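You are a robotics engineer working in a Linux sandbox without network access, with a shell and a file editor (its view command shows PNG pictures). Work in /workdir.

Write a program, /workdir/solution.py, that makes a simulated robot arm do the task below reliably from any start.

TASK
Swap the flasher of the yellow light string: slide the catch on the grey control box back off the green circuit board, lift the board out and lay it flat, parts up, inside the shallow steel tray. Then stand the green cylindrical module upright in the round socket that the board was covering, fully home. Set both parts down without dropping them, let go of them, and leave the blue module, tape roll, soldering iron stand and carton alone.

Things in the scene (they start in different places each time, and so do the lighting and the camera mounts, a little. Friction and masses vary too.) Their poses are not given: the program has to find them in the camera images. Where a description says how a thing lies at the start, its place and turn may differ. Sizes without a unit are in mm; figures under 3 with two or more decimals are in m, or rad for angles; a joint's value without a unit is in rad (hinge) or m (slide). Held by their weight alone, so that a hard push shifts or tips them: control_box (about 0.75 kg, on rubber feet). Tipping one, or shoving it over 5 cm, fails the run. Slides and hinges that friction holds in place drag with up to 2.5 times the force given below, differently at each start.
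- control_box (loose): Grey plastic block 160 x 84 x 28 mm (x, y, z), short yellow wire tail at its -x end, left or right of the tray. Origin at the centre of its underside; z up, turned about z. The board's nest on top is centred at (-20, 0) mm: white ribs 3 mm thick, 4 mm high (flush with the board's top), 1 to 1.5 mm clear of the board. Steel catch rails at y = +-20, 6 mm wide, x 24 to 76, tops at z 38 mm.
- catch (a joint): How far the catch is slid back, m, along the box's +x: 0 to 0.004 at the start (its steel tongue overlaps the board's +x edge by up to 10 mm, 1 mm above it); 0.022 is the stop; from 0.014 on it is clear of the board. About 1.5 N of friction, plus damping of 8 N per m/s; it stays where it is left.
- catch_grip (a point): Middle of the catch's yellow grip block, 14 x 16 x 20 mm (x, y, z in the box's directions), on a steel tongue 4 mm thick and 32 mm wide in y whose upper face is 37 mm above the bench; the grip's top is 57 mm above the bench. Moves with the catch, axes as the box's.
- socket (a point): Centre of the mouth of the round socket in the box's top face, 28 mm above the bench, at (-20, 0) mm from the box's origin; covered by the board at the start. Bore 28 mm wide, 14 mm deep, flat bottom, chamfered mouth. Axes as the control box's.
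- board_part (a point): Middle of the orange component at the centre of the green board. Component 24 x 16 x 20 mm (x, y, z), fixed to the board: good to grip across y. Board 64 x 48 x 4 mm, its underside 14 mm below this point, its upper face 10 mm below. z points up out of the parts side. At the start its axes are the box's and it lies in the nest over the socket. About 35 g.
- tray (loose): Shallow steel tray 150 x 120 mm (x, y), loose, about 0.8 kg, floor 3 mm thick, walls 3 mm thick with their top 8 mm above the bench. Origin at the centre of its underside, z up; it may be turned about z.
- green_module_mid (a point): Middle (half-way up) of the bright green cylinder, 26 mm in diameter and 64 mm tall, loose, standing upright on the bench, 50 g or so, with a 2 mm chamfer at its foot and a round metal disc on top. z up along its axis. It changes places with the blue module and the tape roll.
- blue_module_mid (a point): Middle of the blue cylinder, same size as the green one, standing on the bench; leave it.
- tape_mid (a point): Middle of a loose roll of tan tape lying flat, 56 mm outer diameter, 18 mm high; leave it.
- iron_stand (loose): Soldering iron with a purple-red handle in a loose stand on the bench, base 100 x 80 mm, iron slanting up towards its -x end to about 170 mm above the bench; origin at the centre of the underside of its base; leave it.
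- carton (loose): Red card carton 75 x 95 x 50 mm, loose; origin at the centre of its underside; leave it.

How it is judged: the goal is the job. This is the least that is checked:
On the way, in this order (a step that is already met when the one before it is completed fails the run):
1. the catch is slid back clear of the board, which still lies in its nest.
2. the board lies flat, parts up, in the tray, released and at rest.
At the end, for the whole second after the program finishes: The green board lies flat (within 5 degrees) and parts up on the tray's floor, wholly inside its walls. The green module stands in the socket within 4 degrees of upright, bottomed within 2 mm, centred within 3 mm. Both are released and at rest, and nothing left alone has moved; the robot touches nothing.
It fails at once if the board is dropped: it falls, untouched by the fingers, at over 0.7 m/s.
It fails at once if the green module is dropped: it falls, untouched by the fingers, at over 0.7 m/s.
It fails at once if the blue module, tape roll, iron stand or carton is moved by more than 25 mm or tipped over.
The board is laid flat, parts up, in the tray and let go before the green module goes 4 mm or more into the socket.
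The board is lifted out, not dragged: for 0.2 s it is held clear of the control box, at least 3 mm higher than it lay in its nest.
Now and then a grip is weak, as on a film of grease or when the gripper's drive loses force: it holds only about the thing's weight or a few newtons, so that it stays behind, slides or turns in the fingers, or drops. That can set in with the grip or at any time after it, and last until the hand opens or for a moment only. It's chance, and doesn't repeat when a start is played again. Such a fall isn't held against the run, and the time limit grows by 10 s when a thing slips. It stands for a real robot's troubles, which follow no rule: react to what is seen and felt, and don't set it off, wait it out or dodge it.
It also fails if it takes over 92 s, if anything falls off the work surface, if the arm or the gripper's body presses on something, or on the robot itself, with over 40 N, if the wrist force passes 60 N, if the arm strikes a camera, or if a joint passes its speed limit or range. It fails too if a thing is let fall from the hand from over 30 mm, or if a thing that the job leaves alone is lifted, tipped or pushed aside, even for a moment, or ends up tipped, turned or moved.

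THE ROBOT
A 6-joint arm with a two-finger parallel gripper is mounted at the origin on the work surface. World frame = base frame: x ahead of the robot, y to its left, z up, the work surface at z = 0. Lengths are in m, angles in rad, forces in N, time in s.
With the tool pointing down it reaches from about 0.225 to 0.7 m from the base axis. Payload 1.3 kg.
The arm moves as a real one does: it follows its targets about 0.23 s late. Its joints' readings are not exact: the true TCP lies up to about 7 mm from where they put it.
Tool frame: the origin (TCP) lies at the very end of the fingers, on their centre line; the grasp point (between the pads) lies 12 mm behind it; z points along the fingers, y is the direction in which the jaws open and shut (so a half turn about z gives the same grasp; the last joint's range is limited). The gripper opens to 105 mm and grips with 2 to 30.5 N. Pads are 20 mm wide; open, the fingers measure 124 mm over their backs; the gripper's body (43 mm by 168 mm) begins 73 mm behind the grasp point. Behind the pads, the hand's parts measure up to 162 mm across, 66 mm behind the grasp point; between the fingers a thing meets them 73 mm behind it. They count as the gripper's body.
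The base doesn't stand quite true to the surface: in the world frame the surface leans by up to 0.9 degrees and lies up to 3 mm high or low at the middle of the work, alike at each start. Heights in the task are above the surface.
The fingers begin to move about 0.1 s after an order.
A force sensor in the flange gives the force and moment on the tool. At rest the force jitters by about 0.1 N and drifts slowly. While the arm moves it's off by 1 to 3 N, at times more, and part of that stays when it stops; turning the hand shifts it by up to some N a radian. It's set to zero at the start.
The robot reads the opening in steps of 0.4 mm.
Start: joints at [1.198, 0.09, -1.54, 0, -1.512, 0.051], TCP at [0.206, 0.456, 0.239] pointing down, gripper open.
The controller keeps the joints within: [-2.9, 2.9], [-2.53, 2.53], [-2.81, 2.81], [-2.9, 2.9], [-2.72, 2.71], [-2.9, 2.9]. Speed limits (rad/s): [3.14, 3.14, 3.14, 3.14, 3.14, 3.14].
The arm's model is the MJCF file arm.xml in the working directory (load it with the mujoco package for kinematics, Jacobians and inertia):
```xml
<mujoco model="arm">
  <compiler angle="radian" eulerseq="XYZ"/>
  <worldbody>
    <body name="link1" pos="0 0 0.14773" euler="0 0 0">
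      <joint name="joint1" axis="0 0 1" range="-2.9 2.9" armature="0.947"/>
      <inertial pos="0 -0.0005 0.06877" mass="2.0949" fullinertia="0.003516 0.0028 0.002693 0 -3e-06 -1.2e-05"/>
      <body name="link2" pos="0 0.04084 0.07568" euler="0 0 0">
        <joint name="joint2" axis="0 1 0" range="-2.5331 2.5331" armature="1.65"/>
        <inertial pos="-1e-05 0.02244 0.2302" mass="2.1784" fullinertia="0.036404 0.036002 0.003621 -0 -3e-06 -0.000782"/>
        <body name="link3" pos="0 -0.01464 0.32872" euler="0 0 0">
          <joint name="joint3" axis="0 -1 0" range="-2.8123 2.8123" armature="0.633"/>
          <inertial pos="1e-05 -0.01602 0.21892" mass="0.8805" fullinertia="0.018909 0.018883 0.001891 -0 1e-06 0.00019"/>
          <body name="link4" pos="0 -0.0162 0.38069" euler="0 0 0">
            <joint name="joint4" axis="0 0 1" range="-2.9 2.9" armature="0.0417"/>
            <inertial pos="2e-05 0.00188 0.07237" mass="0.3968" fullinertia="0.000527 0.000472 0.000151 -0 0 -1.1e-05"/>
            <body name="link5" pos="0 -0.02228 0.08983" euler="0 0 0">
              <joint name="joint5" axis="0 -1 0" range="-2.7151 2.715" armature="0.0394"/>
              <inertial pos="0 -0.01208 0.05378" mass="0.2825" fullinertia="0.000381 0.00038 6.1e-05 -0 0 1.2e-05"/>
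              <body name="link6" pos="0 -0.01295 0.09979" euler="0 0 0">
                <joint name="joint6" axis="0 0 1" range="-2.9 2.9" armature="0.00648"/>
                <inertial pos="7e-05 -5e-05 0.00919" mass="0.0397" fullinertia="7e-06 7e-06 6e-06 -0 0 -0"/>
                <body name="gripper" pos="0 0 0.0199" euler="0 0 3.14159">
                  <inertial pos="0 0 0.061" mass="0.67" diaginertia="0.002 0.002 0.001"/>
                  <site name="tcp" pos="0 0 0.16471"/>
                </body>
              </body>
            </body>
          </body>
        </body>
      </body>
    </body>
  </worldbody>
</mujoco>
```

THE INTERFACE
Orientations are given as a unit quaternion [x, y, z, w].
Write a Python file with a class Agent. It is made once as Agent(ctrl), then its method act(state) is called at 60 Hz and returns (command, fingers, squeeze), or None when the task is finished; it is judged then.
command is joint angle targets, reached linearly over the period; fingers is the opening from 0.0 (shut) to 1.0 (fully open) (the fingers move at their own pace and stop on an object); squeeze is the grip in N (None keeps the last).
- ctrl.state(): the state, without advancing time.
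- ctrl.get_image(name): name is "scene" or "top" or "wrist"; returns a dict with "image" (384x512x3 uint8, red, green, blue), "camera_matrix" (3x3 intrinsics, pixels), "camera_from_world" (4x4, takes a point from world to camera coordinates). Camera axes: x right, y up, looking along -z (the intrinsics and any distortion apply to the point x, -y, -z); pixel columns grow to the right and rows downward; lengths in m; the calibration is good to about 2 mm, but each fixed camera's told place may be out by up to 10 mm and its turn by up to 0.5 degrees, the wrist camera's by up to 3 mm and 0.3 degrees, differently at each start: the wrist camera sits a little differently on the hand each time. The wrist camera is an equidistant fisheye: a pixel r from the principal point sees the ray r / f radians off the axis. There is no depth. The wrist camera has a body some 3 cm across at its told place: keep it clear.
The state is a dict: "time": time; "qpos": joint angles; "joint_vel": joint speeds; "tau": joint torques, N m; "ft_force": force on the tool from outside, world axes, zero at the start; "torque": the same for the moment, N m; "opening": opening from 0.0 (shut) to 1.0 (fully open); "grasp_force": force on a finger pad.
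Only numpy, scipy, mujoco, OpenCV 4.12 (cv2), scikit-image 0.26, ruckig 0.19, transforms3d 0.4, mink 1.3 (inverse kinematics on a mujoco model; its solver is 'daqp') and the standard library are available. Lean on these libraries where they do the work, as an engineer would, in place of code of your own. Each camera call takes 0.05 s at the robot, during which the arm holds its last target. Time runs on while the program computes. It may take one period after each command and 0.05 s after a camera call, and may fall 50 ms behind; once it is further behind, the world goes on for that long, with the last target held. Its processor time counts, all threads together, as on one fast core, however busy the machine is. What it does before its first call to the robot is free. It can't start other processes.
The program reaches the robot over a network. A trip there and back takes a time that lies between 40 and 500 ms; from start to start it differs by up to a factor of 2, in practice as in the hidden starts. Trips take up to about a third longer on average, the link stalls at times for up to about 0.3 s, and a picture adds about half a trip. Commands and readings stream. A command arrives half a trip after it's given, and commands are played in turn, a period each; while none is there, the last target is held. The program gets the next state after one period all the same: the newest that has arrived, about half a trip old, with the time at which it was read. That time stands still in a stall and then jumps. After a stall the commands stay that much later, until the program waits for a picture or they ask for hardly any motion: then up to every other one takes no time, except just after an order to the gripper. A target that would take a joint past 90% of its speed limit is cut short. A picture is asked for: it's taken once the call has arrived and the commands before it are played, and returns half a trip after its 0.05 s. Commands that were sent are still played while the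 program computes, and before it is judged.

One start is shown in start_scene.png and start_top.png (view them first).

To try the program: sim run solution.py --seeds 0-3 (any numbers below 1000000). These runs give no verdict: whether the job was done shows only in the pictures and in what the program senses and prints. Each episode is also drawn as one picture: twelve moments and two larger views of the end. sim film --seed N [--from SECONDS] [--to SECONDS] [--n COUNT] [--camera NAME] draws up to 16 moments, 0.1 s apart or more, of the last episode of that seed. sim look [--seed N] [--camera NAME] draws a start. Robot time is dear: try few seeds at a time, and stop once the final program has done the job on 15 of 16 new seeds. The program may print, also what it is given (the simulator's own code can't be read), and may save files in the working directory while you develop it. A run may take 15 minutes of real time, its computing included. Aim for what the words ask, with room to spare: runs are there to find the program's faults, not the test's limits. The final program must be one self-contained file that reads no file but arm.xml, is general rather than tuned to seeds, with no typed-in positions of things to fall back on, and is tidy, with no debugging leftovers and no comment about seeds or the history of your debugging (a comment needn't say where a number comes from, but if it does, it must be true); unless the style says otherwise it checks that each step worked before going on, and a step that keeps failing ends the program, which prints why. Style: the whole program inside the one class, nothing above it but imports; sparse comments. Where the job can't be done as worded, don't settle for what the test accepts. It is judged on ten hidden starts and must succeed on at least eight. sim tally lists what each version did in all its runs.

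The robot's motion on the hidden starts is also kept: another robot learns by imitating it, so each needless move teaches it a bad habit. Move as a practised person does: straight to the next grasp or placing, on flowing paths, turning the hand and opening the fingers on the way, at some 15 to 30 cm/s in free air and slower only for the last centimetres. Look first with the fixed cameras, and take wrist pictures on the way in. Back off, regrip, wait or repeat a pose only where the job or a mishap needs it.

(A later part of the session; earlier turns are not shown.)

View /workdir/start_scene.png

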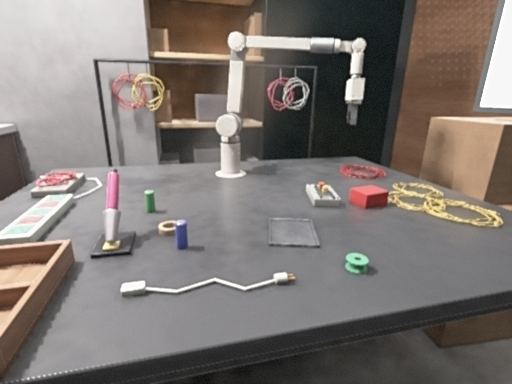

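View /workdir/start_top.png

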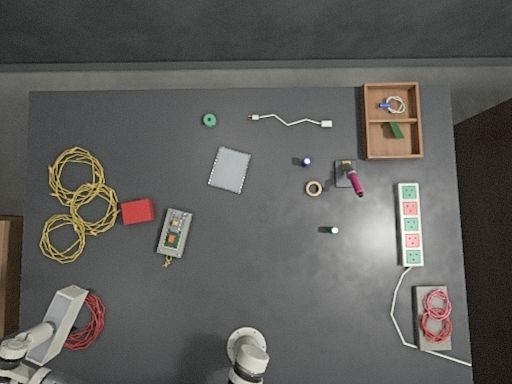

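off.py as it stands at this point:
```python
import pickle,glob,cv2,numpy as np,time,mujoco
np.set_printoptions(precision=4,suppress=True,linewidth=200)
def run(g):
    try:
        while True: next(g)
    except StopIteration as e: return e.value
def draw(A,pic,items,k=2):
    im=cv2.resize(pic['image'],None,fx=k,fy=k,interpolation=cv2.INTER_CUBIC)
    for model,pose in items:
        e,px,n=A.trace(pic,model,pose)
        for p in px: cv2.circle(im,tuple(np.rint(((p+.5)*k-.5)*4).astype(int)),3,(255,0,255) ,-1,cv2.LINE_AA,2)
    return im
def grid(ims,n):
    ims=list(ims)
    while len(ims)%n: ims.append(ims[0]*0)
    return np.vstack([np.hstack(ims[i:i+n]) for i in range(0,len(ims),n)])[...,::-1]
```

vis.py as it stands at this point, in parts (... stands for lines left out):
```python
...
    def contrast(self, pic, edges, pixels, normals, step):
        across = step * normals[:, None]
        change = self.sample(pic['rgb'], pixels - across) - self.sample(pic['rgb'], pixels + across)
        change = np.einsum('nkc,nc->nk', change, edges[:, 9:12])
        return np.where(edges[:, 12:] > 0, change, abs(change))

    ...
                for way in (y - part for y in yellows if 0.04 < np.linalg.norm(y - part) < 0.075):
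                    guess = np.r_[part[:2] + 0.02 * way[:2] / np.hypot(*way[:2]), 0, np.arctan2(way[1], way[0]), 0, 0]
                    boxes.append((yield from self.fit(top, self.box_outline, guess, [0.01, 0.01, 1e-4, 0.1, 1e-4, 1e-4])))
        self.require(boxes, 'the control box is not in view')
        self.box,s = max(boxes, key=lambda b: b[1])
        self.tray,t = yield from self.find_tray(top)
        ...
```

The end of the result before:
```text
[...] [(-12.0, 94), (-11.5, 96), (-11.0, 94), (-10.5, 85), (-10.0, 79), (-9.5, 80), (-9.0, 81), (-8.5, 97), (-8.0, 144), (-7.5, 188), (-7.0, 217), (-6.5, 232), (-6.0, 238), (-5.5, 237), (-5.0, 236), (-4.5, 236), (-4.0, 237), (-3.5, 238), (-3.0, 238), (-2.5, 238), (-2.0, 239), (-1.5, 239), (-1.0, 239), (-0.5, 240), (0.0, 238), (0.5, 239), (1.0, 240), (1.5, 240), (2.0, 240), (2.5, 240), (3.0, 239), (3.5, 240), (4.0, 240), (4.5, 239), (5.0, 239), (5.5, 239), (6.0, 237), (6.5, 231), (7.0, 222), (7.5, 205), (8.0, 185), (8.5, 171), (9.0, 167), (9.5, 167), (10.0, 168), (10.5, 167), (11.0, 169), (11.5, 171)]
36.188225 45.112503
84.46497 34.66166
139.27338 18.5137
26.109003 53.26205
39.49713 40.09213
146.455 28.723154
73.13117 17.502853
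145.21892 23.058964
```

```bash
cd /workdir; cat > solution.py <<'E'
import cv2
import mink
import mujoco
import numpy as np
import ruckig
from scipy import ndimage
from scipy.optimize import least_squares
from scipy.spatial.transform import Rotation


class Agent:
    """Opens the catch, moves the board to the tray and seats the green module.

    The job is a generator that yields once per control period. A pose is
    (x, y, z, yaw, pitch, roll); the hand's has its origin at the TCP and z up along the fingers.
    """

    DT = 1 / 60
    STROKE = 0.105
    FLIP = np.diag([1.0, -1.0, -1.0])
    TRIES = 4

    NEST = np.array([-0.02, 0, 0.028, 0, 0, 0])
    SEAT = np.array([-0.02, 0, 0.046, 0, 0, 0])
    GRIP_SHUT, GRIP_CLEAR, GRIP_OPEN = 0.036, 0.0525, 0.056

    LUMA = (0.3, 0.59, 0.11)
    GREEN = (-1.0, 2.0, -1.0)
    ORANGE = (1.0, -0.5, -0.3)
    YELLOW = (0.7, 0.4, -0.7)
    HUES = dict(red=(15, 33), orange=(32, 66), tan=(68, 94), yellow=(82, 118), green=(122, 175),
                blue=(260, 310), pink=(335, 368))

    class Failure(Exception):
        pass

    class Slip(Exception):
        pass

    def __init__(self, ctrl):
        cv2.setNumThreads(1)
        self.ctrl = ctrl
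        model = mujoco.MjModel.from_xml_path('arm.xml')
        self.commanded, self.measured = mink.Configuration(model), mink.Configuration(model)
        self.task = mink.FrameTask('tcp', 'site', position_cost=1.0, orientation_cost=0.3)
        self.limits = [mink.ConfigurationLimit(model)]
        self.strokes, self.forces = [], []
        self.gap, self.squeeze, self.held_width = self.STROKE, 14.0, 0.0
        self.camera_shift = 0.0
        self.script = self.job()

    def act(self, state):
        self.state = state
        self.measured.update(state['qpos'])
        tcp = self.measured.get_transform_frame_to_world('tcp', 'site')
        self.hand = self.pose(tcp.translation(), tcp.rotation().as_matrix() @ self.FLIP)
        self.forces = self.forces[-19:] + [state['ft_force'][2]]
        try:
            next(self.script)
        except StopIteration:
            print('Done: the board lies in the tray and the green module is home.')
            return None
        except self.Failure as why:
            print(f'Stopped: {why}.')
            return None
        self.strokes = [(step, profile, t + self.DT) for step, profile, t in self.strokes
                        if t + self.DT < profile.duration]
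        self.target = self.goal - sum(step * (1 - profile.at_time(t)[0][0]) for step, profile, t in self.strokes)
        self.solve(self.commanded, self.target)
        return self.commanded.q.copy(), self.gap / self.STROKE, self.squeeze

    def require(self, ok, why):
        if not ok:
            raise self.Failure(why)

    # ---- The job

    def job(self):
        self.commanded.update(self.state['qpos'])
        self.goal = self.target = self.hand
        wrist = self.ctrl.get_image('wrist')
        camera = np.linalg.inv(wrist['camera_from_world'])
        self.mount = self.relative(self.pose(camera[:3, 3], camera[:3, :3]), self.hand)
        top = self.look('top')
        yield from self.find_box(top)
        self.gap = 0.044
        self.move(self.over(self.at(self.box, [self.GRIP_SHUT, 0, 0.1]), self.box[3]))
        yield from self.find_tray(top)
        yield from self.find_others(top)
        yield from self.open_catch()
        yield from self.move_board()
        yield from self.move_module()
        yield from self.wait()

    def open_catch(self):
        yield from self.wait(0.3)
        surveyed = self.box.copy()
        pic = yield from self.sight_box(30)
        self.shift_survey(np.r_[self.box[:2] - surveyed[:2], 0])
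        grip = yield from self.find_grip(pic)
        for _ in range(self.TRIES):
            self.require(grip is not None, 'the catch is not in view')
            self.gap = 0.036
            yield from self.descend(self.over(self.at(self.box, [grip, 0, 0.044]), self.box[3]))
            if (yield from self.close(0.016)):
                self.move(self.over(self.at(self.box, [self.GRIP_OPEN, 0, 0.044]), self.box[3]), 0.05)
                yield from self.arrive(0.001)
            self.held_width = 0
            pic = yield from self.sight_box(6, spread=[0.001, 0.004, 0.0005, 0.01, 0.001, 0.001])
            if abs(self.opening() - 0.016) < 0.002:
                self.calibrate(pic, self.box)
            grip = yield from self.find_grip(pic)
            yield from self.release(0.036)
            if grip is None:
                yield from self.rise(self.box[2] + 0.09)
                grip = yield from self.find_grip((yield from self.sight_box(10)))
            if grip is not None and grip > self.GRIP_CLEAR:
                return
            print('The catch is not clear of the board; gripping it again.')
        raise self.Failure('the catch does not slide back')

    def move_board(self):
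        board = self.compose(self.box, self.NEST)
        board[4:] = 0
        self.move(self.over(self.at(board, [0, 0, 0.021]), board[3]), 0.2)
        yield from self.wait(0.3)
        for _ in range(self.TRIES):
            try:
                board = yield from self.lay_board(board)
            except self.Slip:
                print('The board is not in the hand; looking for it.')
                yield from self.step_back()
            board = yield from self.find_board(board)
            if self.in_tray(board):
                self.board = board
                return
            self.gap = 0.04
            self.move(self.board_grasp(board, 0.06))
            yield from self.wait()
            board = yield from self.find_board(board)
        raise self.Failure('the board could not be laid in the tray')

    def lay_board(self, board):
        grasp = self.board_grasp(board, 0.01)
        yield from self.pick(grasp, 0.016)
        held = self.relative(board, grasp)
        yield from self.carry(self.over(self.tray[:3] + [0, 0, 0.05], grasp[3]), self.box[2] + 0.082)
        pic = self.look()
        held = yield from self.find_held(pic, self.board_edges, held)
        tray, share = yield from self.fit(pic, self.tray_edges, self.tray, [0.01, 0.01, 0.004, 0.05, 0.008, 0.008], 16)
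        self.require(share > 0.3, 'the tray is not where it was seen from above')
        self.tray = tray
        place = self.over(self.at(tray, [0, 0, 0.003]), grasp[3])
        yield from self.set_down(self.hand_for(place, held), 0.1)
        yield from self.release(0.04)
        yield from self.rise(tray[2] + 0.11, 0.25)
        return place

    def move_module(self):
        module = self.module + [0, 0, self.tray[2], 0, 0, 0]
        grasp = yield from self.module_grasp(module)
        self.gap = 0.052
        self.move(grasp + [0, 0, 0.075, 0, 0, 0])
        yield from self.wait(0.3)
        surveyed, module = module, (yield from self.find_module(module))
        self.shift_survey(np.r_[module[:2] - surveyed[:2], 0])
        for _ in range(self.TRIES):
            try:
                module = yield from self.seat_module(module)
            except self.Slip:
                print('The module is not in the hand; looking for it.')
                yield from self.step_back()
            module = yield from self.find_module(module)
            if (yield from self.is_home(module)):
                return
            self.gap = 0.052
            self.move((yield from self.module_grasp(module)) + [0, 0, 0.09, 0, 0, 0])
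            yield from self.wait()
            module = yield from self.find_module(module)
        raise self.Failure('the green module could not be seated')

    def seat_module(self, module):
        grasp = yield from self.module_grasp(module)
        yield from self.pick(grasp, 0.026)
        held = self.relative(module, grasp)
        held[3:] = 0, held[4] if abs(held[3]) < np.pi / 2 else -held[4], 0
        seat = self.compose(self.box, self.SEAT)
        home = yield from self.best_pose([self.hand_for(self.over(seat[:3], grasp[3] + turn), held)
                                          for turn in np.radians(np.arange(-180, 180, 15))])
        yield from self.carry(home + [0, 0, 0.06, 0, 0, 0], max(home[2] + 0.068, grasp[2] + 0.05))
        for _ in range(self.TRIES):
            for height in (0.026, 0):
                pic = self.look()
                held = yield from self.find_held(pic, self.module_edges, held)
                yield from self.sight_box(10 if height else 0, pic)
                seat = self.over(self.at(self.box, self.SEAT[:3]), home[3])
                home = self.hand_for(seat, held)
                if height:
                    yield from self.descend(home + [0, 0, height, 0, 0, 0])
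                    yield from self.arrive(0.006)
            short = yield from self.set_down(home, 0.03)
            if short < 0.006:
                break
            print('The module caught on the rim; lining it up again.')
            yield from self.rise(home[2] + 0.04)
        else:
            raise self.Failure('the green module does not enter the socket')
        yield from self.release(0.048)
        self.move(self.compose(self.goal, [0, 0, 0.07, 0, 0, 0]), 0.2)
        yield from self.wait()
        return seat

    def in_tray(self, board):
        corners = self.at(board, [[x, y, 0] for x in (-0.032, 0.032) for y in (-0.024, 0.024)])
        inside = abs((corners - self.tray[:3]) @ self.turn(self.tray))[:, :2] < [0.071, 0.056]
        return inside.all() and self.tilt(board) < 0.2

    def is_home(self, module):
        if np.linalg.norm(module[:3] - self.at(self.box, self.SEAT[:3])) > 0.02:
            return False
        yield from self.sight_box(4, self.pic)
        error = self.relative(module, self.box)[:3] - self.SEAT[:3]
        return np.hypot(*error[:2]) < 0.004 and abs(error[2]) < 0.005 and self.tilt(module) < 0.07

    # ---- Choosing the hand's pose

    def over(self, point, yaw):
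        """A level pose, its yaw within a half turn of the direction from the base."""
        return self.unwrap(np.r_[point, yaw, 0, 0])

    @staticmethod
    def unwrap(pose):
        ahead = np.arctan2(pose[1], pose[0])
        return np.r_[pose[:3], ahead + (pose[3] - ahead + np.pi) % (2 * np.pi) - np.pi, pose[4:]]

    def hand_for(self, place, held):
        return self.unwrap(self.compose(place, self.relative(np.zeros(6), held)))

    def board_grasp(self, board, height):
        board = board if self.tilt(board) > 0.12 else board * [1, 1, 1, 1, 0, 0]
        grasps = [self.unwrap(self.compose(board, [0, 0, height, turn, 0, 0])) for turn in (0, np.pi)]
        return min(grasps, key=lambda g: abs(g[3] - self.goal[3]))

    def module_grasp(self, module):
        tilt, axis = self.tilt(module), self.turn(module)[:, 2]
        if tilt < 0.15:
            return (yield from self.best_pose([self.over(module[:3] + 0.005 * axis, self.goal[3] + turn)
                                               for turn in np.radians(np.arange(-180, 180, 10))]))
        # A fallen module is taken slantwise, so that the hand slants the other way once it is upright.
        grasps, heading = [], np.arctan2(axis[1], axis[0])
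        for slant in np.minimum(tilt, [0.8, 0.6]):
            for yaw, pitch in ((heading, slant), (heading + np.pi, -slant)):
                grasp = self.unwrap(np.r_[module[:3] + 0.008 * axis, yaw, pitch, 0])
                grasps.append(grasp)
        return (yield from self.best_pose(grasps))

    def best_pose(self, poses):
        """The reachable pose that best combines little turning with room around the hand."""
        centres, halves = np.array(self.hand_solids(self.gap)).transpose(1, 0, 2)
        costs = []
        for i, pose in enumerate(poses):
            cost = abs(pose[3] - self.goal[3])
            for points in self.obstacles:
                local = (points - pose[:3]) @ self.turn(pose)
                room = np.linalg.norm(np.maximum(abs(local[:, None] - centres) - halves, 0), axis=2).min()
                cost += 6 * max(0, 1 - room / 0.04) ** 2
            costs.append(cost)
            if i % 12 == 11:
                yield
        for i in np.argsort(costs):
            if self.reachable(poses[i]):
                return poses[i]
            yield
        raise self.Failure('the hand cannot reach the green module')

    def reachable(self, pose):
        trial = mink.Configuration(self.commanded.model, self.commanded.q)
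        for via in np.linspace(self.target, pose + [0, 0, 0.06, 0, 0, 0], 8):
            error = self.solve(trial, via)
            if trial.q[4] > -0.3 or trial.q[2] > -0.3 or abs(trial.q[[3, 5]]).max() > 2.75:
                return False
        return error < 0.002

    @staticmethod
    def hand_solids(gap):
        """Wrist, body, camera, fingers and their carriers as boxes: centre and half size."""
        solids = [([0, 0, 0.25], [0.04, 0.04, 0.08]), ([0, 0, 0.13], [0.022, 0.084, 0.045]),
                  ([0.079, 0.021, 0.145], [0.018, 0.018, 0.018])]
        for side in (-1, 1):
            solids.append(([0, side * (gap / 2 + 0.005), 0.04], [0.011, 0.005, 0.04]))
            solids.append(([0, side * (gap / 2 + 0.016), 0.078], [0.016, 0.016, 0.01]))
        return list(np.array(solids))

    # ---- Handling

    def opening(self):
        return self.state['opening'] * self.STROKE

    def close(self, width):
        yield from self.arrive(0.003)
        self.gap, steady = 0.0, 0
        for _ in range(90):
            before = self.opening()
            yield
            steady = steady + 1 if abs(self.opening() - before) < 3e-4 and before < width + 0.004 else 0
            if steady > 4:
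                break
        return abs(self.opening() - width) < 0.004

    def pick(self, grasp, width):
        yield from self.descend(grasp)
        if not (yield from self.close(width)):
            raise self.Slip
        self.held_width = width

    def release(self, gap):
        self.held_width, self.gap = 0.0, gap
        for _ in range(60):
            if self.opening() > gap - 0.012:
                break
            yield

    def carry(self, end, height):
        """Lift, cross at the given height and start down, the three strokes blended."""
        clear = self.goal[2] + 0.6 * (height - self.goal[2])
        self.move(np.r_[self.goal[:2], height, self.goal[3:]], 0.2)
        while self.target[2] < clear:
            yield from self.tick()
        self.move(np.r_[end[:2], height, end[3:]])
        yield from self.wait(0.5)
        self.move(end, 0.1)
        yield from self.wait(0.25)

    def descend(self, pose):
        """Line up above a pose while already moving down to it."""
        self.move(np.r_[pose[:2], self.goal[2], pose[3:]])
        yield from self.wait(0.35)
        self.move(pose, 0.14)

    def rise(self, height, early=0.0):
        self.move(np.r_[self.goal[:2], max(height, self.goal[2]), self.goal[3:]], 0.22)
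        yield from self.wait(early)

    def set_down(self, pose, speed):
        """Lower until the load is felt to touch. Returns how far above the pose that was."""
        self.move(np.r_[pose[:2], self.goal[2], pose[3:]])
        yield from self.wait(0.3)
        unloaded = np.median(self.forces)
        self.move(pose + [0, 0, 0.003, 0, 0, 0], speed)
        creeping = False
        while not creeping or self.strokes or self.hand[2] > self.goal[2] + 0.001:
            if not creeping and self.time_left() < 0.05:
                self.move(pose - [0, 0, 0.004, 0, 0, 0], 0.008)
                creeping = True
            yield from self.tick()
            if min(self.forces[-2:]) > unloaded + (2.5 if self.hand[2] < pose[2] + 0.004 else 4.5):
                self.halt()
                self.goal[2] = self.hand[2]
                break
        return self.hand[2] - pose[2]

    def step_back(self):
        """After a slip: open the hand and bring the camera over the place where it happened."""
        self.halt()
        place = self.hand.copy()
        yield from self.release(0.07)
        yield from self.rise(self.box[2] + 0.15, 0.4)
        self.move(self.over(np.r_[place[:2], self.goal[2]], self.goal[3]))
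        yield from self.arrive(0.002)

    # ---- Motion: straight jerk-limited strokes, which add up where they overlap

    def move(self, pose, speed=0.28):
        step = pose - self.goal
        length = max(np.linalg.norm(step[:3]), 0.2 * np.linalg.norm(step[3:]), 1e-5)
        limits, profile = ruckig.InputParameter(1), ruckig.Trajectory(1)
        limits.target_position = [1.0]
        limits.max_velocity, limits.max_acceleration, limits.max_jerk = [speed / length], [0.9 / length], [6 / length]
        ruckig.Ruckig(1).calculate(limits, profile)
        self.strokes.append((step, profile, 0.0))
        self.goal = np.array(pose)

    def halt(self):
        self.strokes, self.goal = [], self.target.copy()

    def time_left(self):
        return max((profile.duration - t for _, profile, t in self.strokes), default=0.0)

    def tick(self):
        yield
        if self.held_width and self.opening() < self.held_width - 0.005:
            raise self.Slip

    def wait(self, early=0.0):
        while self.time_left() > early:
            yield from self.tick()

    def arrive(self, within):
        yield from self.wait()
        for _ in range(40):
            if np.linalg.norm(self.hand[:3] - self.goal[:3]) < within:
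                break
            yield from self.tick()

    def solve(self, arm, pose):
        turn = mink.SO3.from_matrix(self.turn(pose) @ self.FLIP)
        self.task.set_target(mink.SE3.from_rotation_and_translation(turn, pose[:3]))
        for _ in range(2):
            arm.integrate_inplace(mink.solve_ik(arm, [self.task], 1.0, 'daqp', 1e-5, limits=self.limits), 1.0)
        return np.linalg.norm(self.task.compute_error(arm))

    # ---- Poses

    @staticmethod
    def turn(pose):
        return Rotation.from_euler('ZYX', pose[3:]).as_matrix()

    @staticmethod
    def pose(point, turn):
        return np.r_[point, Rotation.from_matrix(turn).as_euler('ZYX')]

    def at(self, pose, local):
        return pose[:3] + np.asarray(local) @ self.turn(pose).T

    def compose(self, pose, local):
        return self.pose(self.at(pose, local[:3]), self.turn(pose) @ self.turn(local))

    def relative(self, pose, base):
        return self.pose((pose[:3] - base[:3]) @ self.turn(base), self.turn(base).T @ self.turn(pose))

    def tilt(self, pose):
        return np.arccos(np.clip(self.turn(pose)[2, 2], -1, 1))

    # ---- Finding things with the top camera

    def find_box(self, top):
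        greens = self.blobs(top, 'green', 0.04, 3, 30)
        yellows = [b.mean(0) for b in self.blobs(top, 'yellow', 0.055, 1, 9, 12)]
        fits = []
        for part in (b.mean(0) for b in self.blobs(top, 'orange', 0.05, 1, 9, 16)):
            if any(np.linalg.norm(g.mean(0) - part) < 0.03 for g in greens):
                for way in ((y - part)[:2] for y in yellows if 0.04 < np.linalg.norm(y - part) < 0.075):
                    guess = np.r_[part[:2] + 0.02 * way / np.hypot(*way), 0, np.arctan2(way[1], way[0]), 0, 0]
                    fits.append((yield from self.fit(top, self.box_outline, guess, [0.01, 0.01, 1e-4, 0.1, 1e-4, 1e-4])))
        self.require(fits, 'the control box is not in view')
        self.box = max(fits, key=lambda f: f[1])[0]

    def find_tray(self, top):
        """The colourless rectangle of the tray's size whose four sides show best."""
        cell = 0.004
        bench = np.mgrid[0.2:0.85:cell, -0.55:0.55:cell].transpose(1, 2, 0)
        pixels = self.project(top, np.dstack([bench, np.full(bench.shape[:2], 0.005)]))
        slope = np.dstack(np.gradient(self.sample(top['rgb'] @ np.float32(self.LUMA), pixels)))
        free = cv2.blur(np.float32(self.sample(top['chroma'], pixels) > 12), (25, 25)) < 0.03
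        free &= (np.linalg.norm(bench, axis=2) < 0.8) & (np.linalg.norm(bench - self.box[:2], axis=2) > 0.09)
        best, guess = 2.0, None
        for yaw in np.radians(np.arange(0, 180, 5)):
            yield
            x, y = np.array([[np.cos(yaw), np.sin(yaw)], [-np.sin(yaw), np.cos(yaw)]])
            sides = []
            for out, along, far, long in ((x, y, 0.074, 0.052), (y, x, 0.059, 0.067)):
                edge = np.minimum(abs(slope @ out), 12) - np.minimum(abs(slope @ along), 12)
                kernel = np.zeros((41, 41), np.float32)
                cv2.line(kernel, *(np.rint(20 + s * long / cell * along[::-1]).astype(int) for s in (-1, 1)), 1)
                edge = cv2.filter2D(np.float32(edge), -1, kernel / kernel.sum())
                sides += [np.roll(edge, np.rint(s * far / cell * out).astype(int), (0, 1)) for s in (-1, 1)]
            score = (np.min(sides, 0) + np.mean(sides, 0)) * free
            if score.max() > best:
                best, guess = score.max(), np.r_[bench.reshape(-1, 2)[score.argmax()], 0, yaw, 0, 0]
        self.require(guess is not None, 'the tray is not in view')
        self.tray, _ = yield from self.fit(top, self.tray_edges, guess, [0.01, 0.01, 1e-4, 0.1, 1e-4, 1e-4])

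    def find_others(self, top):
        """The green module, and the upper surfaces of the things to keep clear of."""
        greens = [b for b in self.blobs(top, 'green', 0.04, 2, 18) if np.linalg.norm(b.mean(0) - self.box[:3]) > 0.08]
        self.require(greens, 'the green module is not in view')
        green = min(greens, key=lambda b: abs(np.median(self.sample(top['hue'], self.project(top, b))) - 148))
        self.module = np.r_[green.mean(0)[:2], 0.032, 0, 0, 0]
        yield
        self.obstacles = [b[::4] for b in self.blobs(top, 'red', 0.05, 50, 150, 20) + self.blobs(top, 'tan', 0.018, 10, 35)]
        yield
        ring = self.ring(np.zeros(3), 0.015, self.LUMA)[::4, :3]
        for blue in self.blobs(top, 'blue', 0.04, 2, 20):
            self.obstacles.append(np.vstack([blue.mean(0) + ring + [0, 0, z] for z in (-0.02, 0, 0.024)]))
        for handle in self.blobs(top, 'pink', 0.115, 8, 50, 16):
            # The handle slants up towards the robot, from 83 to 148 mm above the bench.
            sizes, axes = np.linalg.eigh(np.cov(handle.T))
            half = axes[:, 2] * np.sign(axes[0, 2]) * np.sqrt(3 * sizes[2])
            low, high = (self.unproject(top, self.project(top, handle.mean(0) + s * half), z)
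                         for s, z in ((1, 0.083), (-1, 0.148)))
            self.obstacles.append(np.vstack([low + t * (high - low) + ring for t in np.linspace(-1.1, 1.5, 14)]))

    def shift_survey(self, shift):
        self.obstacles = [points + shift for points in self.obstacles]
        self.tray[:3] += shift
        self.module[:3] += shift

    # ---- Finding things with the wrist camera

    def sight_box(self, search, pic=None, spread=(0.01, 0.01, 0.006, 0.05, 0.008, 0.008)):
        for _ in range(3):
            pic = pic or self.look()
            box, share = yield from self.fit(pic, self.box_edges, self.box, spread, search)
            if share > 0.45:
                self.box = box
                return pic
            pic, search = None, search + 12
        raise self.Failure('the control box is not where it was')

    def find_grip(self, pic):
        """The place of the catch's grip along the box, or None."""
        fits = []
        for x in self.GRIP_SHUT + np.arange(0.002, 0.023, 0.004):
            guess = self.compose(self.box, [x, 0, 0.047, 0, 0, 0])
            edges, pixels, normals = self.trace(pic, self.grip_edges, guess)
            if len(edges):
                strength = np.max([self.contrast(pic, edges, (pixels + s * normals)[:, None], normals, 1.5)
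                                   for s in range(-4, 5, 2)], 0)
                fits.append((np.clip(strength, 0, 40).mean(), guess))
        guess = max(fits, key=lambda f: f[0])[1]
        grip, share = yield from self.fit(pic, self.grip_edges, guess, [0.005, 0.005, 1e-4, 1e-4, 1e-4, 1e-4])
        return self.relative(grip, self.box)[0] if share > 0.4 else None

    def calibrate(self, pic, centred):
        """The jaws centre what they grip, which shows how far aside the camera really sits."""
        point = self.at(centred, [self.relative(pic['hand'], centred)[0], 0, 0.047])
        aside = (point - pic['hand'][:3]) @ self.turn(pic['hand'])[:, 1]
        if abs(aside) < 0.005:
            self.camera_shift -= aside
            for place in (centred, pic['eye']):
                place[:3] -= aside * self.turn(pic['hand'])[:, 1]

    def find_held(self, pic, model, held):
        """The pose of the load in the hand, allowing for its having slid or turned."""
        fits = []
        for slide, turn in [(0, 0)] + [(s, t) for t in (0, -0.25, 0.25, -0.5, 0.5) for s in (0.005, -0.006, 0.012, 0.02)]:
            guess = self.compose(self.compose(pic['hand'], [0, 0, -slide, 0, turn, 0]), held)
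            fits.append((yield from self.fit(pic, model, guess, [0.003, 0.003, 0.002, 0.002, 0.03, 0.005], 4)))
            if fits[-1][1] > 0.7:
                break
        pose, share = max(fits, key=lambda f: f[1])
        yield from self.tick()
        if share < 0.35:
            return held
        seen = self.relative(pose, pic['hand'])
        return np.r_[seen[:3], 0, seen[4] if abs(seen[4] - held[4]) > 0.04 else held[4], 0]

    def find_board(self, expected):
        pic = self.look()
        spread = [0.01, 0.01, 0.003, 0.1, 0.05, 0.05]
        fits = [(yield from self.fit(pic, self.board_edges, expected, spread, 10))]
        if fits[0][1] < 0.65:
            for height in self.box[2] + np.array([0.002, 0.03]):
                greens = self.blobs(pic, 'green', height + 0.004, 6, 45)
                for part in (b.mean(0) for b in self.blobs(pic, 'orange', height + 0.018, 1.5, 14, 20)):
                    for green in (g for g in greens if np.linalg.norm(g.mean(0) - part) < 0.035):
                        _, (a, b), angle = cv2.minAreaRect(np.float32(green[:, :2]))
                        yaw = np.radians(angle + (0 if a > b else 90))
                        for pitch, roll in ((0, 0), (0.3, 0), (-0.3, 0), (0, 0.3), (0, -0.3)):
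                            guess = np.r_[part[:2], height + 0.025 * abs(pitch + roll), yaw, pitch, roll]
                            fits.append((yield from self.fit(pic, self.board_edges, guess, spread, 12)))
        board, share = max(fits, key=lambda f: f[1])
        self.require(share > 0.4, 'the board is lost, or does not lie parts up')
        return board

    def find_module(self, expected):
        pic = self.look()
        standing, lying = [0.01, 0.01, 0.004, 1e-4, 0.02, 0.02], [0.01, 0.01, 0.003, 0.1, 0.05, 1e-4]
        fits = [(yield from self.fit(pic, self.module_edges, expected, lying if self.tilt(expected) > 0.5 else standing, 30))]
        if fits[0][1] < 0.7:
            for floor in self.box[2] + np.array([0, 0.03]):
                for green in self.blobs(pic, 'green', floor + 0.02, 3, 35, 12):
                    centre = green.mean(0)
                    if np.hypot(*(centre - self.board[:3])[:2]) < 0.025:
                        continue
                    way = np.linalg.eigh(np.cov(green.T))[1][:, 2]
                    guess = np.r_[centre[:2], floor + 0.032, 0, 0, 0]
                    fits.append((yield from self.fit(pic, self.module_edges, guess, standing, 20)))
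                    for yaw in np.arctan2(way[1], way[0]) + np.array([0, np.pi]):
                        guess = np.r_[centre[:2], floor + 0.013, yaw, np.pi / 2, 0]
                        fits.append((yield from self.fit(pic, self.module_edges, guess, lying, 12)))
        module, share = max(fits, key=lambda f: f[1])
        self.require(share > 0.45, 'the green module is lost')
        return module

    # ---- Pictures

    def look(self, name='wrist'):
        pic = self.pic = self.ctrl.get_image(name)
        camera = np.linalg.inv(pic['camera_from_world'])
        pic.update(fisheye=name == 'wrist', eye=camera[:3, 3], view=self.FLIP @ camera[:3, :3].T,
                   rgb=np.float32(pic['image']), solids=[])
        lab = cv2.cvtColor(pic['rgb'] / 255, cv2.COLOR_RGB2LAB)
        pic['chroma'], pic['hue'] = cv2.cartToPolar(lab[..., 1], lab[..., 2], angleInDegrees=True)
        if pic['fisheye']:
            pic['hand'] = self.hand_for(self.pose(camera[:3, 3], camera[:3, :3]), self.mount)
            pic['eye'] += self.camera_shift * self.turn(pic['hand'])[:, 1]
            solids = self.hand_solids(self.opening())
            pic['solids'] = solids[1:2] + solids[3:]
        return pic

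    @staticmethod
    def project(pic, points):
        p = (np.asarray(points) - pic['eye']) @ pic['view'].T
        r = np.hypot(p[..., :1], p[..., 1:2]) + 1e-9
        scale = np.arctan2(r, p[..., 2:]) / r if pic['fisheye'] else 1 / p[..., 2:]
        return p[..., :2] * scale * np.diag(pic['camera_matrix'])[:2] + pic['camera_matrix'][:2, 2]

    @staticmethod
    def unproject(pic, pixels, height):
        p = (np.asarray(pixels) - pic['camera_matrix'][:2, 2]) / np.diag(pic['camera_matrix'])[:2]
        r = np.linalg.norm(p, axis=-1, keepdims=True) + 1e-9
        ray = np.concatenate([p, r / np.tan(r) if pic['fisheye'] else np.ones_like(r)], -1) @ pic['view']
        return pic['eye'] + ray * (height - pic['eye'][2]) / ray[..., 2:]

    @staticmethod
    def sample(image, pixels):
        grid = np.float32(pixels).reshape(len(pixels), -1, 2)
        values = cv2.remap(image, grid, None, cv2.INTER_LINEAR, borderMode=cv2.BORDER_REPLICATE)
        return values.reshape(np.shape(pixels)[:-1] + image.shape[2:])

    def blobs(self, pic, colour, height, smallest, largest, chroma=9):
        """Patches of a colour within reach, as points on a level plane. Sizes are areas in cm2."""
        low, high = self.HUES[colour]
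        labels, _ = ndimage.label((pic['chroma'] > chroma) & ((pic['hue'] - low) % 360 < high - low))
        found = []
        for rows, cols in ndimage.value_indices(labels, ignore_value=0).values():
            if len(rows) > 5:
                pixels = np.c_[cols, rows]
                o, u, v = self.unproject(pic, pixels.mean(0) + [[0, 0], [1, 0], [0, 1]], height)
                area = len(rows) * np.linalg.norm(np.cross(u - o, v - o)) * 1e4
                if smallest < area < largest and o[0] > 0.15 and 0.2 < np.hypot(*o[:2]) < 0.8:
                    found.append(self.unproject(pic, pixels, height))
        return found

    # ---- Edge models. A row: point, tangent, outward direction, colour weights, 1 if stronger inside.

    @staticmethod
    def line(a, b, outward, colour, signed=1):
        n = max(2, int(np.linalg.norm(b - a) / 0.003))
        return np.c_[np.linspace(a, b, n + 2)[1:-1], np.tile(np.r_[b - a, outward, colour, signed], (n, 1))]

    def frame(self, centre, half_x, half_y, colour, side=1):
        x, y = np.diag([half_x, half_y, 0])[:2]
        return np.vstack([self.line(centre + out - along, centre + out + along, side * out, colour)
                          for out, along in ((x, y), (-x, y), (y, x), (-y, x))])

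    def block(self, eye, height, half, colour, signed=1):
        lines, axes = [], np.diag(half)
        for i, j, k in ((0, 1, 2), (2, 1, 0), (2, 0, 1)):
            for a in (axes[i], -axes[i]):
                for b in (axes[j], -axes[j]):
                    mid = a + b + [0, 0, height]
                    sees_a, sees_b = a @ (eye - mid) > 0, b @ (eye - mid) > 0
                    if sees_a != sees_b:
                        lines.append(self.line(mid - axes[k], mid + axes[k], a + b, colour, signed))
                    elif sees_a and a[2] > 0:
                        lines.append(self.line(mid - axes[k], mid + axes[k], b, colour, signed))
        return np.vstack(lines)

    @staticmethod
    def ring(centre, radius, colour, lean=0):
        t = np.linspace(0, 2 * np.pi, 36, endpoint=False)
        radial = np.c_[np.cos(t), np.sin(t), 0 * t]
        return np.c_[centre + radius * radial, np.cross([0, 0, 1], radial), radial + [0, 0, lean],
                     np.tile(np.r_[colour, 1], (len(t), 1))]

    def box_outline(self, eye):
        return np.vstack([self.frame([0, 0, 0.028], 0.08, 0.042, self.LUMA),
                          self.frame([-0.02, 0, 0.032], 0.033, 0.025, self.LUMA, -1)])

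    def box_edges(self, eye):
        ribs = np.vstack([self.frame([-0.02, 0, 0.032], 0.0363, 0.0283, self.LUMA),
                          self.frame([-0.02, 0, 0.032], 0.0333, 0.0253, self.LUMA, -1)])
        return np.vstack([ribs[(ribs[:, 0] < 0) | (abs(ribs[:, 1]) > 0.019)],
                          self.block(eye, 0.014, [0.08, 0.042, 0.014], self.LUMA, 0)])

    def grip_edges(self, eye):
        return self.block(eye, 0, [0.007, 0.008, 0.01], self.YELLOW)

    def board_edges(self, eye):
        return np.vstack([self.block(eye, 0.014, [0.012, 0.008, 0.01], self.ORANGE),
                          self.frame([0, 0, 0.004], 0.032, 0.024, self.GREEN)])

    def tray_edges(self, eye):
        return self.block(eye, 0.004, [0.075, 0.06, 0.004], self.LUMA, 0)

    def module_edges(self, eye):
        radius, parts = 0.0128, []
        for z, up in ((0.032, 1), (-0.030, -1)):
            rim = self.ring([0, 0, z], radius, self.GREEN, up)
            to_eye = eye - rim[:, :3]
            parts.append(rim[(np.sum(to_eye[:, :2] * rim[:, :2], 1) > 0) != (up * to_eye[:, 2] > 0)])
        spread = np.arccos(min(1, radius / np.hypot(*eye[:2])))
        for t in np.arctan2(eye[1], eye[0]) + np.array([spread, -spread]):
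            out = radius * np.array([np.cos(t), np.sin(t), 0])
            parts.append(self.line(out - [0, 0, 0.03], out + [0, 0, 0.032], out, self.GREEN))
        if eye[2] > 0.05:
            parts.append(self.ring([0, 0, 0.0325], 0.009, np.negative(self.GREEN)))
        return np.vstack(parts)

    # ---- Fitting a model to a picture

    def trace(self, pic, model, pose):
        """The model's edge points that are in view, with their pixels and image normals."""
        turn = self.turn(pose)
        edges = model((pic['eye'] - pose[:3]) @ turn)
        edges = edges[self.in_view(pic, self.at(pose, edges[:, :3]))]
        points = self.at(pose, edges[:, :3])
        pixels = self.project(pic, points)
        along, out = (self.project(pic, points + 1e-3 * edges[:, k:k + 3] @ turn.T) - pixels for k in (3, 6))
        normals = along[:, ::-1] * [1, -1] / (np.linalg.norm(along, axis=1, keepdims=True) + 1e-12)
        return edges, pixels, normals * np.sign(np.sum(normals * out, 1, keepdims=True))

    def in_view(self, pic, points):
        pixels = self.project(pic, points)
        clear = np.all((pixels > 4) & (pixels < np.array(pic['hue'].shape[::-1]) - 5), 1)
        if pic['solids']:
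            eye, ends = ((p - pic['hand'][:3]) @ self.turn(pic['hand']) for p in (pic['eye'], points))
            for centre, half in pic['solids']:
                t = np.array([(centre + s * (half + 0.002) - eye) / (ends - eye + 1e-12) for s in (-1, 1)])
                clear &= t.min(0).max(1) > np.minimum(t.max(0).min(1), 1)
        return clear

    def contrast(self, pic, edges, pixels, normals, step):
        across = step * normals[:, None]
        change = self.sample(pic['rgb'], pixels - across) - self.sample(pic['rgb'], pixels + across)
        change = np.einsum('nkc,nc->nk', change, edges[:, 9:12])
        return np.where(edges[:, 12:] > 0, change, abs(change))

    def fit(self, pic, model, guess, spread, search=0):
        """The model's pose, sought within `search` pixels, and the share of its edges that were found."""
        pose, spread = np.array(guess, float), np.array(spread)
        edges, pixels, normals = self.trace(pic, model, pose)
        if search and len(edges) > 10:
            shifts = np.mgrid[-search:search + 1:2, -search:search + 1:2].reshape(2, -1).T
            score = self.contrast(pic, edges[::2], pixels[::2, None] + shifts, normals[::2], 1.5)
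            mid = self.at(pose, edges[:, :3].mean(0))
            shift = shifts[np.clip(score, -10, 30).sum(0).argmax()]
            pose[:3] += self.unproject(pic, self.project(pic, mid) + shift, mid[2]) - mid
        prior = pose.copy()
        for reach in (6, 4, 2.5, 2):
            yield
            edges, pixels, normals = self.trace(pic, model, pose)
            if len(edges) < 10:
                return pose, 0.0
            offsets = np.arange(-reach, reach + 0.1, 0.25)
            strength = self.contrast(pic, edges, pixels[:, None] + offsets[:, None] * normals[:, None], normals, 1.0)
            peaks = (strength == ndimage.maximum_filter1d(strength, 5, axis=1)) & (abs(offsets) < reach)
            strength = strength * peaks * (1 - 0.6 * (offsets / reach) ** 2)
            weight = np.clip((strength.max(1) - 4) / 12, 0, 1)
            found = pixels + offsets[strength.argmax(1), None] * normals

            def gaps(x):
                return np.sum((self.project(pic, self.at(x, edges[:, :3])) - found) * normals, 1)

            def misfit(x):
                return np.r_[weight * np.arctan(gaps(x) * 3 / reach) * reach / 3, (x - prior) / spread]

            pose = least_squares(misfit, pose, x_scale=spread, max_nfev=4).x
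        return pose, np.mean((weight > 0.2) & (abs(gaps(pose)) < 1.2))
E
cat > devtail.py <<'E'


import pickle, time, traceback
Base = Agent
class Agent(Base):
    def __init__(s, ctrl):
        super().__init__(ctrl); s.L=[]; s.P=[]; s.F=[]; s.E=[]
        np.set_printoptions(precision=4,suppress=True,linewidth=200)
    def where(s):
        g=s.script;n=[]
        while g is not None and getattr(g,'gi_frame',None): n.append(g.gi_code.co_name); g=g.gi_yieldfrom
        return '/'.join(n[1:])
    def act(s, st):
        t=time.process_time()
        try: r=super().act(st)
        except Exception: traceback.print_exc(); print(traceback.format_exc()); r=None
        s.L.append(dict(st=st,hand=s.hand,target=s.target,gap=s.gap,w=s.where(),cpu=time.process_time()-t))
        if r is None: pickle.dump((s.L,s.P,s.F),open('logs/r_%d.pkl'%int(time.time()*1000),'wb'))
        return r
    def look(s,name='wrist'):
        p=super().look(name); p['k']=len(s.P); p['t']=s.state['time']; s.P.append({k:v for k,v in p.items() if k not in('rgb','hue','chroma')}); return p
    def fit(s,pic,model,guess,spread,search=0):
        r=yield from super().fit(pic,model,guess,spread,search)
        s.F.append((pic['k'],model.__name__,np.array(guess),spread,search,r[0].copy(),r[1],pic['eye'].copy())); return r
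    def set_down(s,pose,speed):
        r=yield from super().set_down(pose,speed); print('%.1f set_down short %.1f mm'%(s.state['time'],r*1000)); return r
    def find_held(s,pic,model,held):
        r=yield from super().find_held(pic,model,held); print('%.1f held'%s.state['time'],r,'share %.2f'%s.F[-1][6]); return r
    def find_grip(s,pic):
        r=yield from super().find_grip(pic); print('%.1f grip'%s.state['time'],r,'share %.2f'%s.F[-1][6],'shift %.4f'%s.camera_shift); return r
    def is_home(s,m):
        r=yield from super().is_home(m); print('home',r,s.relative(m,s.box)-s.SEAT); return r
E
cat > dev.sh <<'E'
cd /workdir; mkdir -p old; mv logs/r_* old/ 2>/dev/null; cat solution.py devtail.py $2 > dev.py; sim run dev.py --seeds $1
E
cat > show.py <<'E'
from off import *
import sys
from solution import Agent
A=Agent(None)
def load(i,d='logs'):
    L,P,F=pickle.load(open(sorted(glob.glob(d+'/r_*'))[i],'rb'))
    for p in P:
        p['rgb']=np.float32(p['image']);lab=cv2.cvtColor(p['rgb']/255,cv2.COLOR_RGB2LAB)
        p['chroma'],p['hue']=cv2.cartToPolar(lab[...,1],lab[...,2],angleInDegrees=True)
    return L,P,F
if __name__=='__main__':
    L,P,F=load(int(sys.argv[1]));ims=[]
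    sel=[int(x) for x in sys.argv[2].split(',')] if len(sys.argv)>2 else range(1,len(P))
    for k in sel:
        p=P[k];best={}
        for f in F:
            if f[0]==k and (f[1] not in best or f[6]>best[f[1]][6]): best[f[1]]=f
        for f in best.values(): print(k,'%.1f'%p['t'],f[1],f[5],'%.2f'%f[6],'n',sum(g[0]==k and g[1]==f[1] for g in F))
        im=draw(A,p,[(getattr(A,f[1]),f[5]) for f in best.values()],2)
        im=im[60:720,280:880].copy() if len(sel)>4 else im
        cv2.putText(im,'%d t=%.1f'%(k,p['t']),(5,25),0,.8,(255,255,0),2);ims.append(im)
    cv2.imwrite('m0.png',grid(ims,3 if len(sel)>4 else 2))
E
cat > tr.py <<'E'
from show import *
L,P,F=load(int(sys.argv[1]));a,b,n=map(float,sys.argv[2:5])
for i,l in enumerate(L):
    if a<=l['st']['time']<=b and i%n==0:
        j=max(i-3,0);v=np.linalg.norm(l['hand'][:3]-L[j]['hand'][:3])/max(l['st']['time']-L[j]['st']['time'],1e-3)
        print('%.2f'%l['st']['time'],(l['hand'][:3]*1000).round(1),l['hand'][3:5].round(2),'v%3.0f'%(v*1000),l['st']['ft_force'].round(1),'op %.1f gf %.1f'%(l['st']['opening']*105,l['st']['grasp_force']),l['w'])
E
bash dev.sh 3; python show.py 0
```

View /workdir/m0.png

```text
seed 3: ran (22.65 s, 0.07 s of it while the program computed)
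  peaks (forces smoothed over 0.04 s; joint_speed as a share of its limit): {'wrist_N': 8.49, 'joint_speed': 0.34}
  printed:
    2.6 grip 0.0389641683496071 share 0.82 shift 0.0000
    5.3 grip None share 0.36 shift -0.0003
    6.4 grip 0.05504842107847685 share 0.51 shift -0.0003
    10.1 held [-0.0005 -0.0002 -0.0113  0.      0.      0.    ] share 0.90
    11.5 set_down short 1.2 mm
    17.8 held [ 0.0004  0.0004 -0.0026  0.      0.0217  0.    ] share 0.93
    18.8 held [ 0.0011  0.0003 -0.0013  0.      0.0217  0.    ] share 0.94
    20.1 set_down short 3.7 mm
    home True [-0.0004  0.0019  0.0001 -1.0497  0.0039 -0.0128]
    Done: the board lies in the tray and the green module is home.
seed 3 drawn, picture: /workdir/pics/film_26_3.png
1 run
1 2.3 box_edges [ 0.6016  0.2542 -0.0018  0.0864 -0.0002 -0.0022] 0.90 n 1
1 2.3 grip_edges [ 0.6404  0.2576  0.0452  0.0864 -0.0002 -0.0022] 0.82 n 1
2 5.1 box_edges [ 0.6022  0.2547 -0.0014  0.0851 -0.0001 -0.0022] 0.74 n 1
2 5.1 grip_edges [ 0.6557  0.259   0.0456  0.0851 -0.0001 -0.0022] 0.36 n 1
3 6.2 box_edges [ 0.6018  0.2545 -0.0015  0.0825  0.0098 -0.0019] 0.94 n 1
3 6.2 grip_edges [ 0.6572  0.2591  0.0449  0.0825  0.0098 -0.0019] 0.51 n 1
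4 9.9 board_edges [ 0.6083 -0.0745  0.0699  0.0814  0.0164 -0.0004] 0.90 n 1
4 9.9 tray_edges [ 0.6131 -0.1204 -0.0071  1.8598 -0.0039  0.0062] 0.93 n 1
5 12.3 board_edges [ 0.6133 -0.1205 -0.0037  0.0795  0.0181 -0.001 ] 0.90 n 1
6 13.4 module_edges [ 0.5154 -0.2287  0.0236 -0.      0.0217  0.0152] 0.97 n 1
7 17.6 module_edges [ 0.5748  0.1851  0.1186 -0.9651  0.023   0.0086] 0.93 n 1
7 17.6 box_edges [ 0.5997  0.2543 -0.0025  0.0857  0.0061  0.0135] 0.83 n 1
8 18.6 module_edges [ 0.5804  0.2511  0.0746 -0.965   0.0225 -0.0011] 0.94 n 1
8 18.6 box_edges [ 0.6007  0.2551 -0.003   0.0849  0.0112  0.0265] 0.75 n 1
9 21.1 module_edges [ 0.5809  0.2535  0.0436 -0.9647  0.0334 -0.0042] 0.84 n 1
9 21.1 box_edges [ 0.6009  0.2546 -0.0027  0.0849  0.0073  0.0299] 0.94 n 1
```

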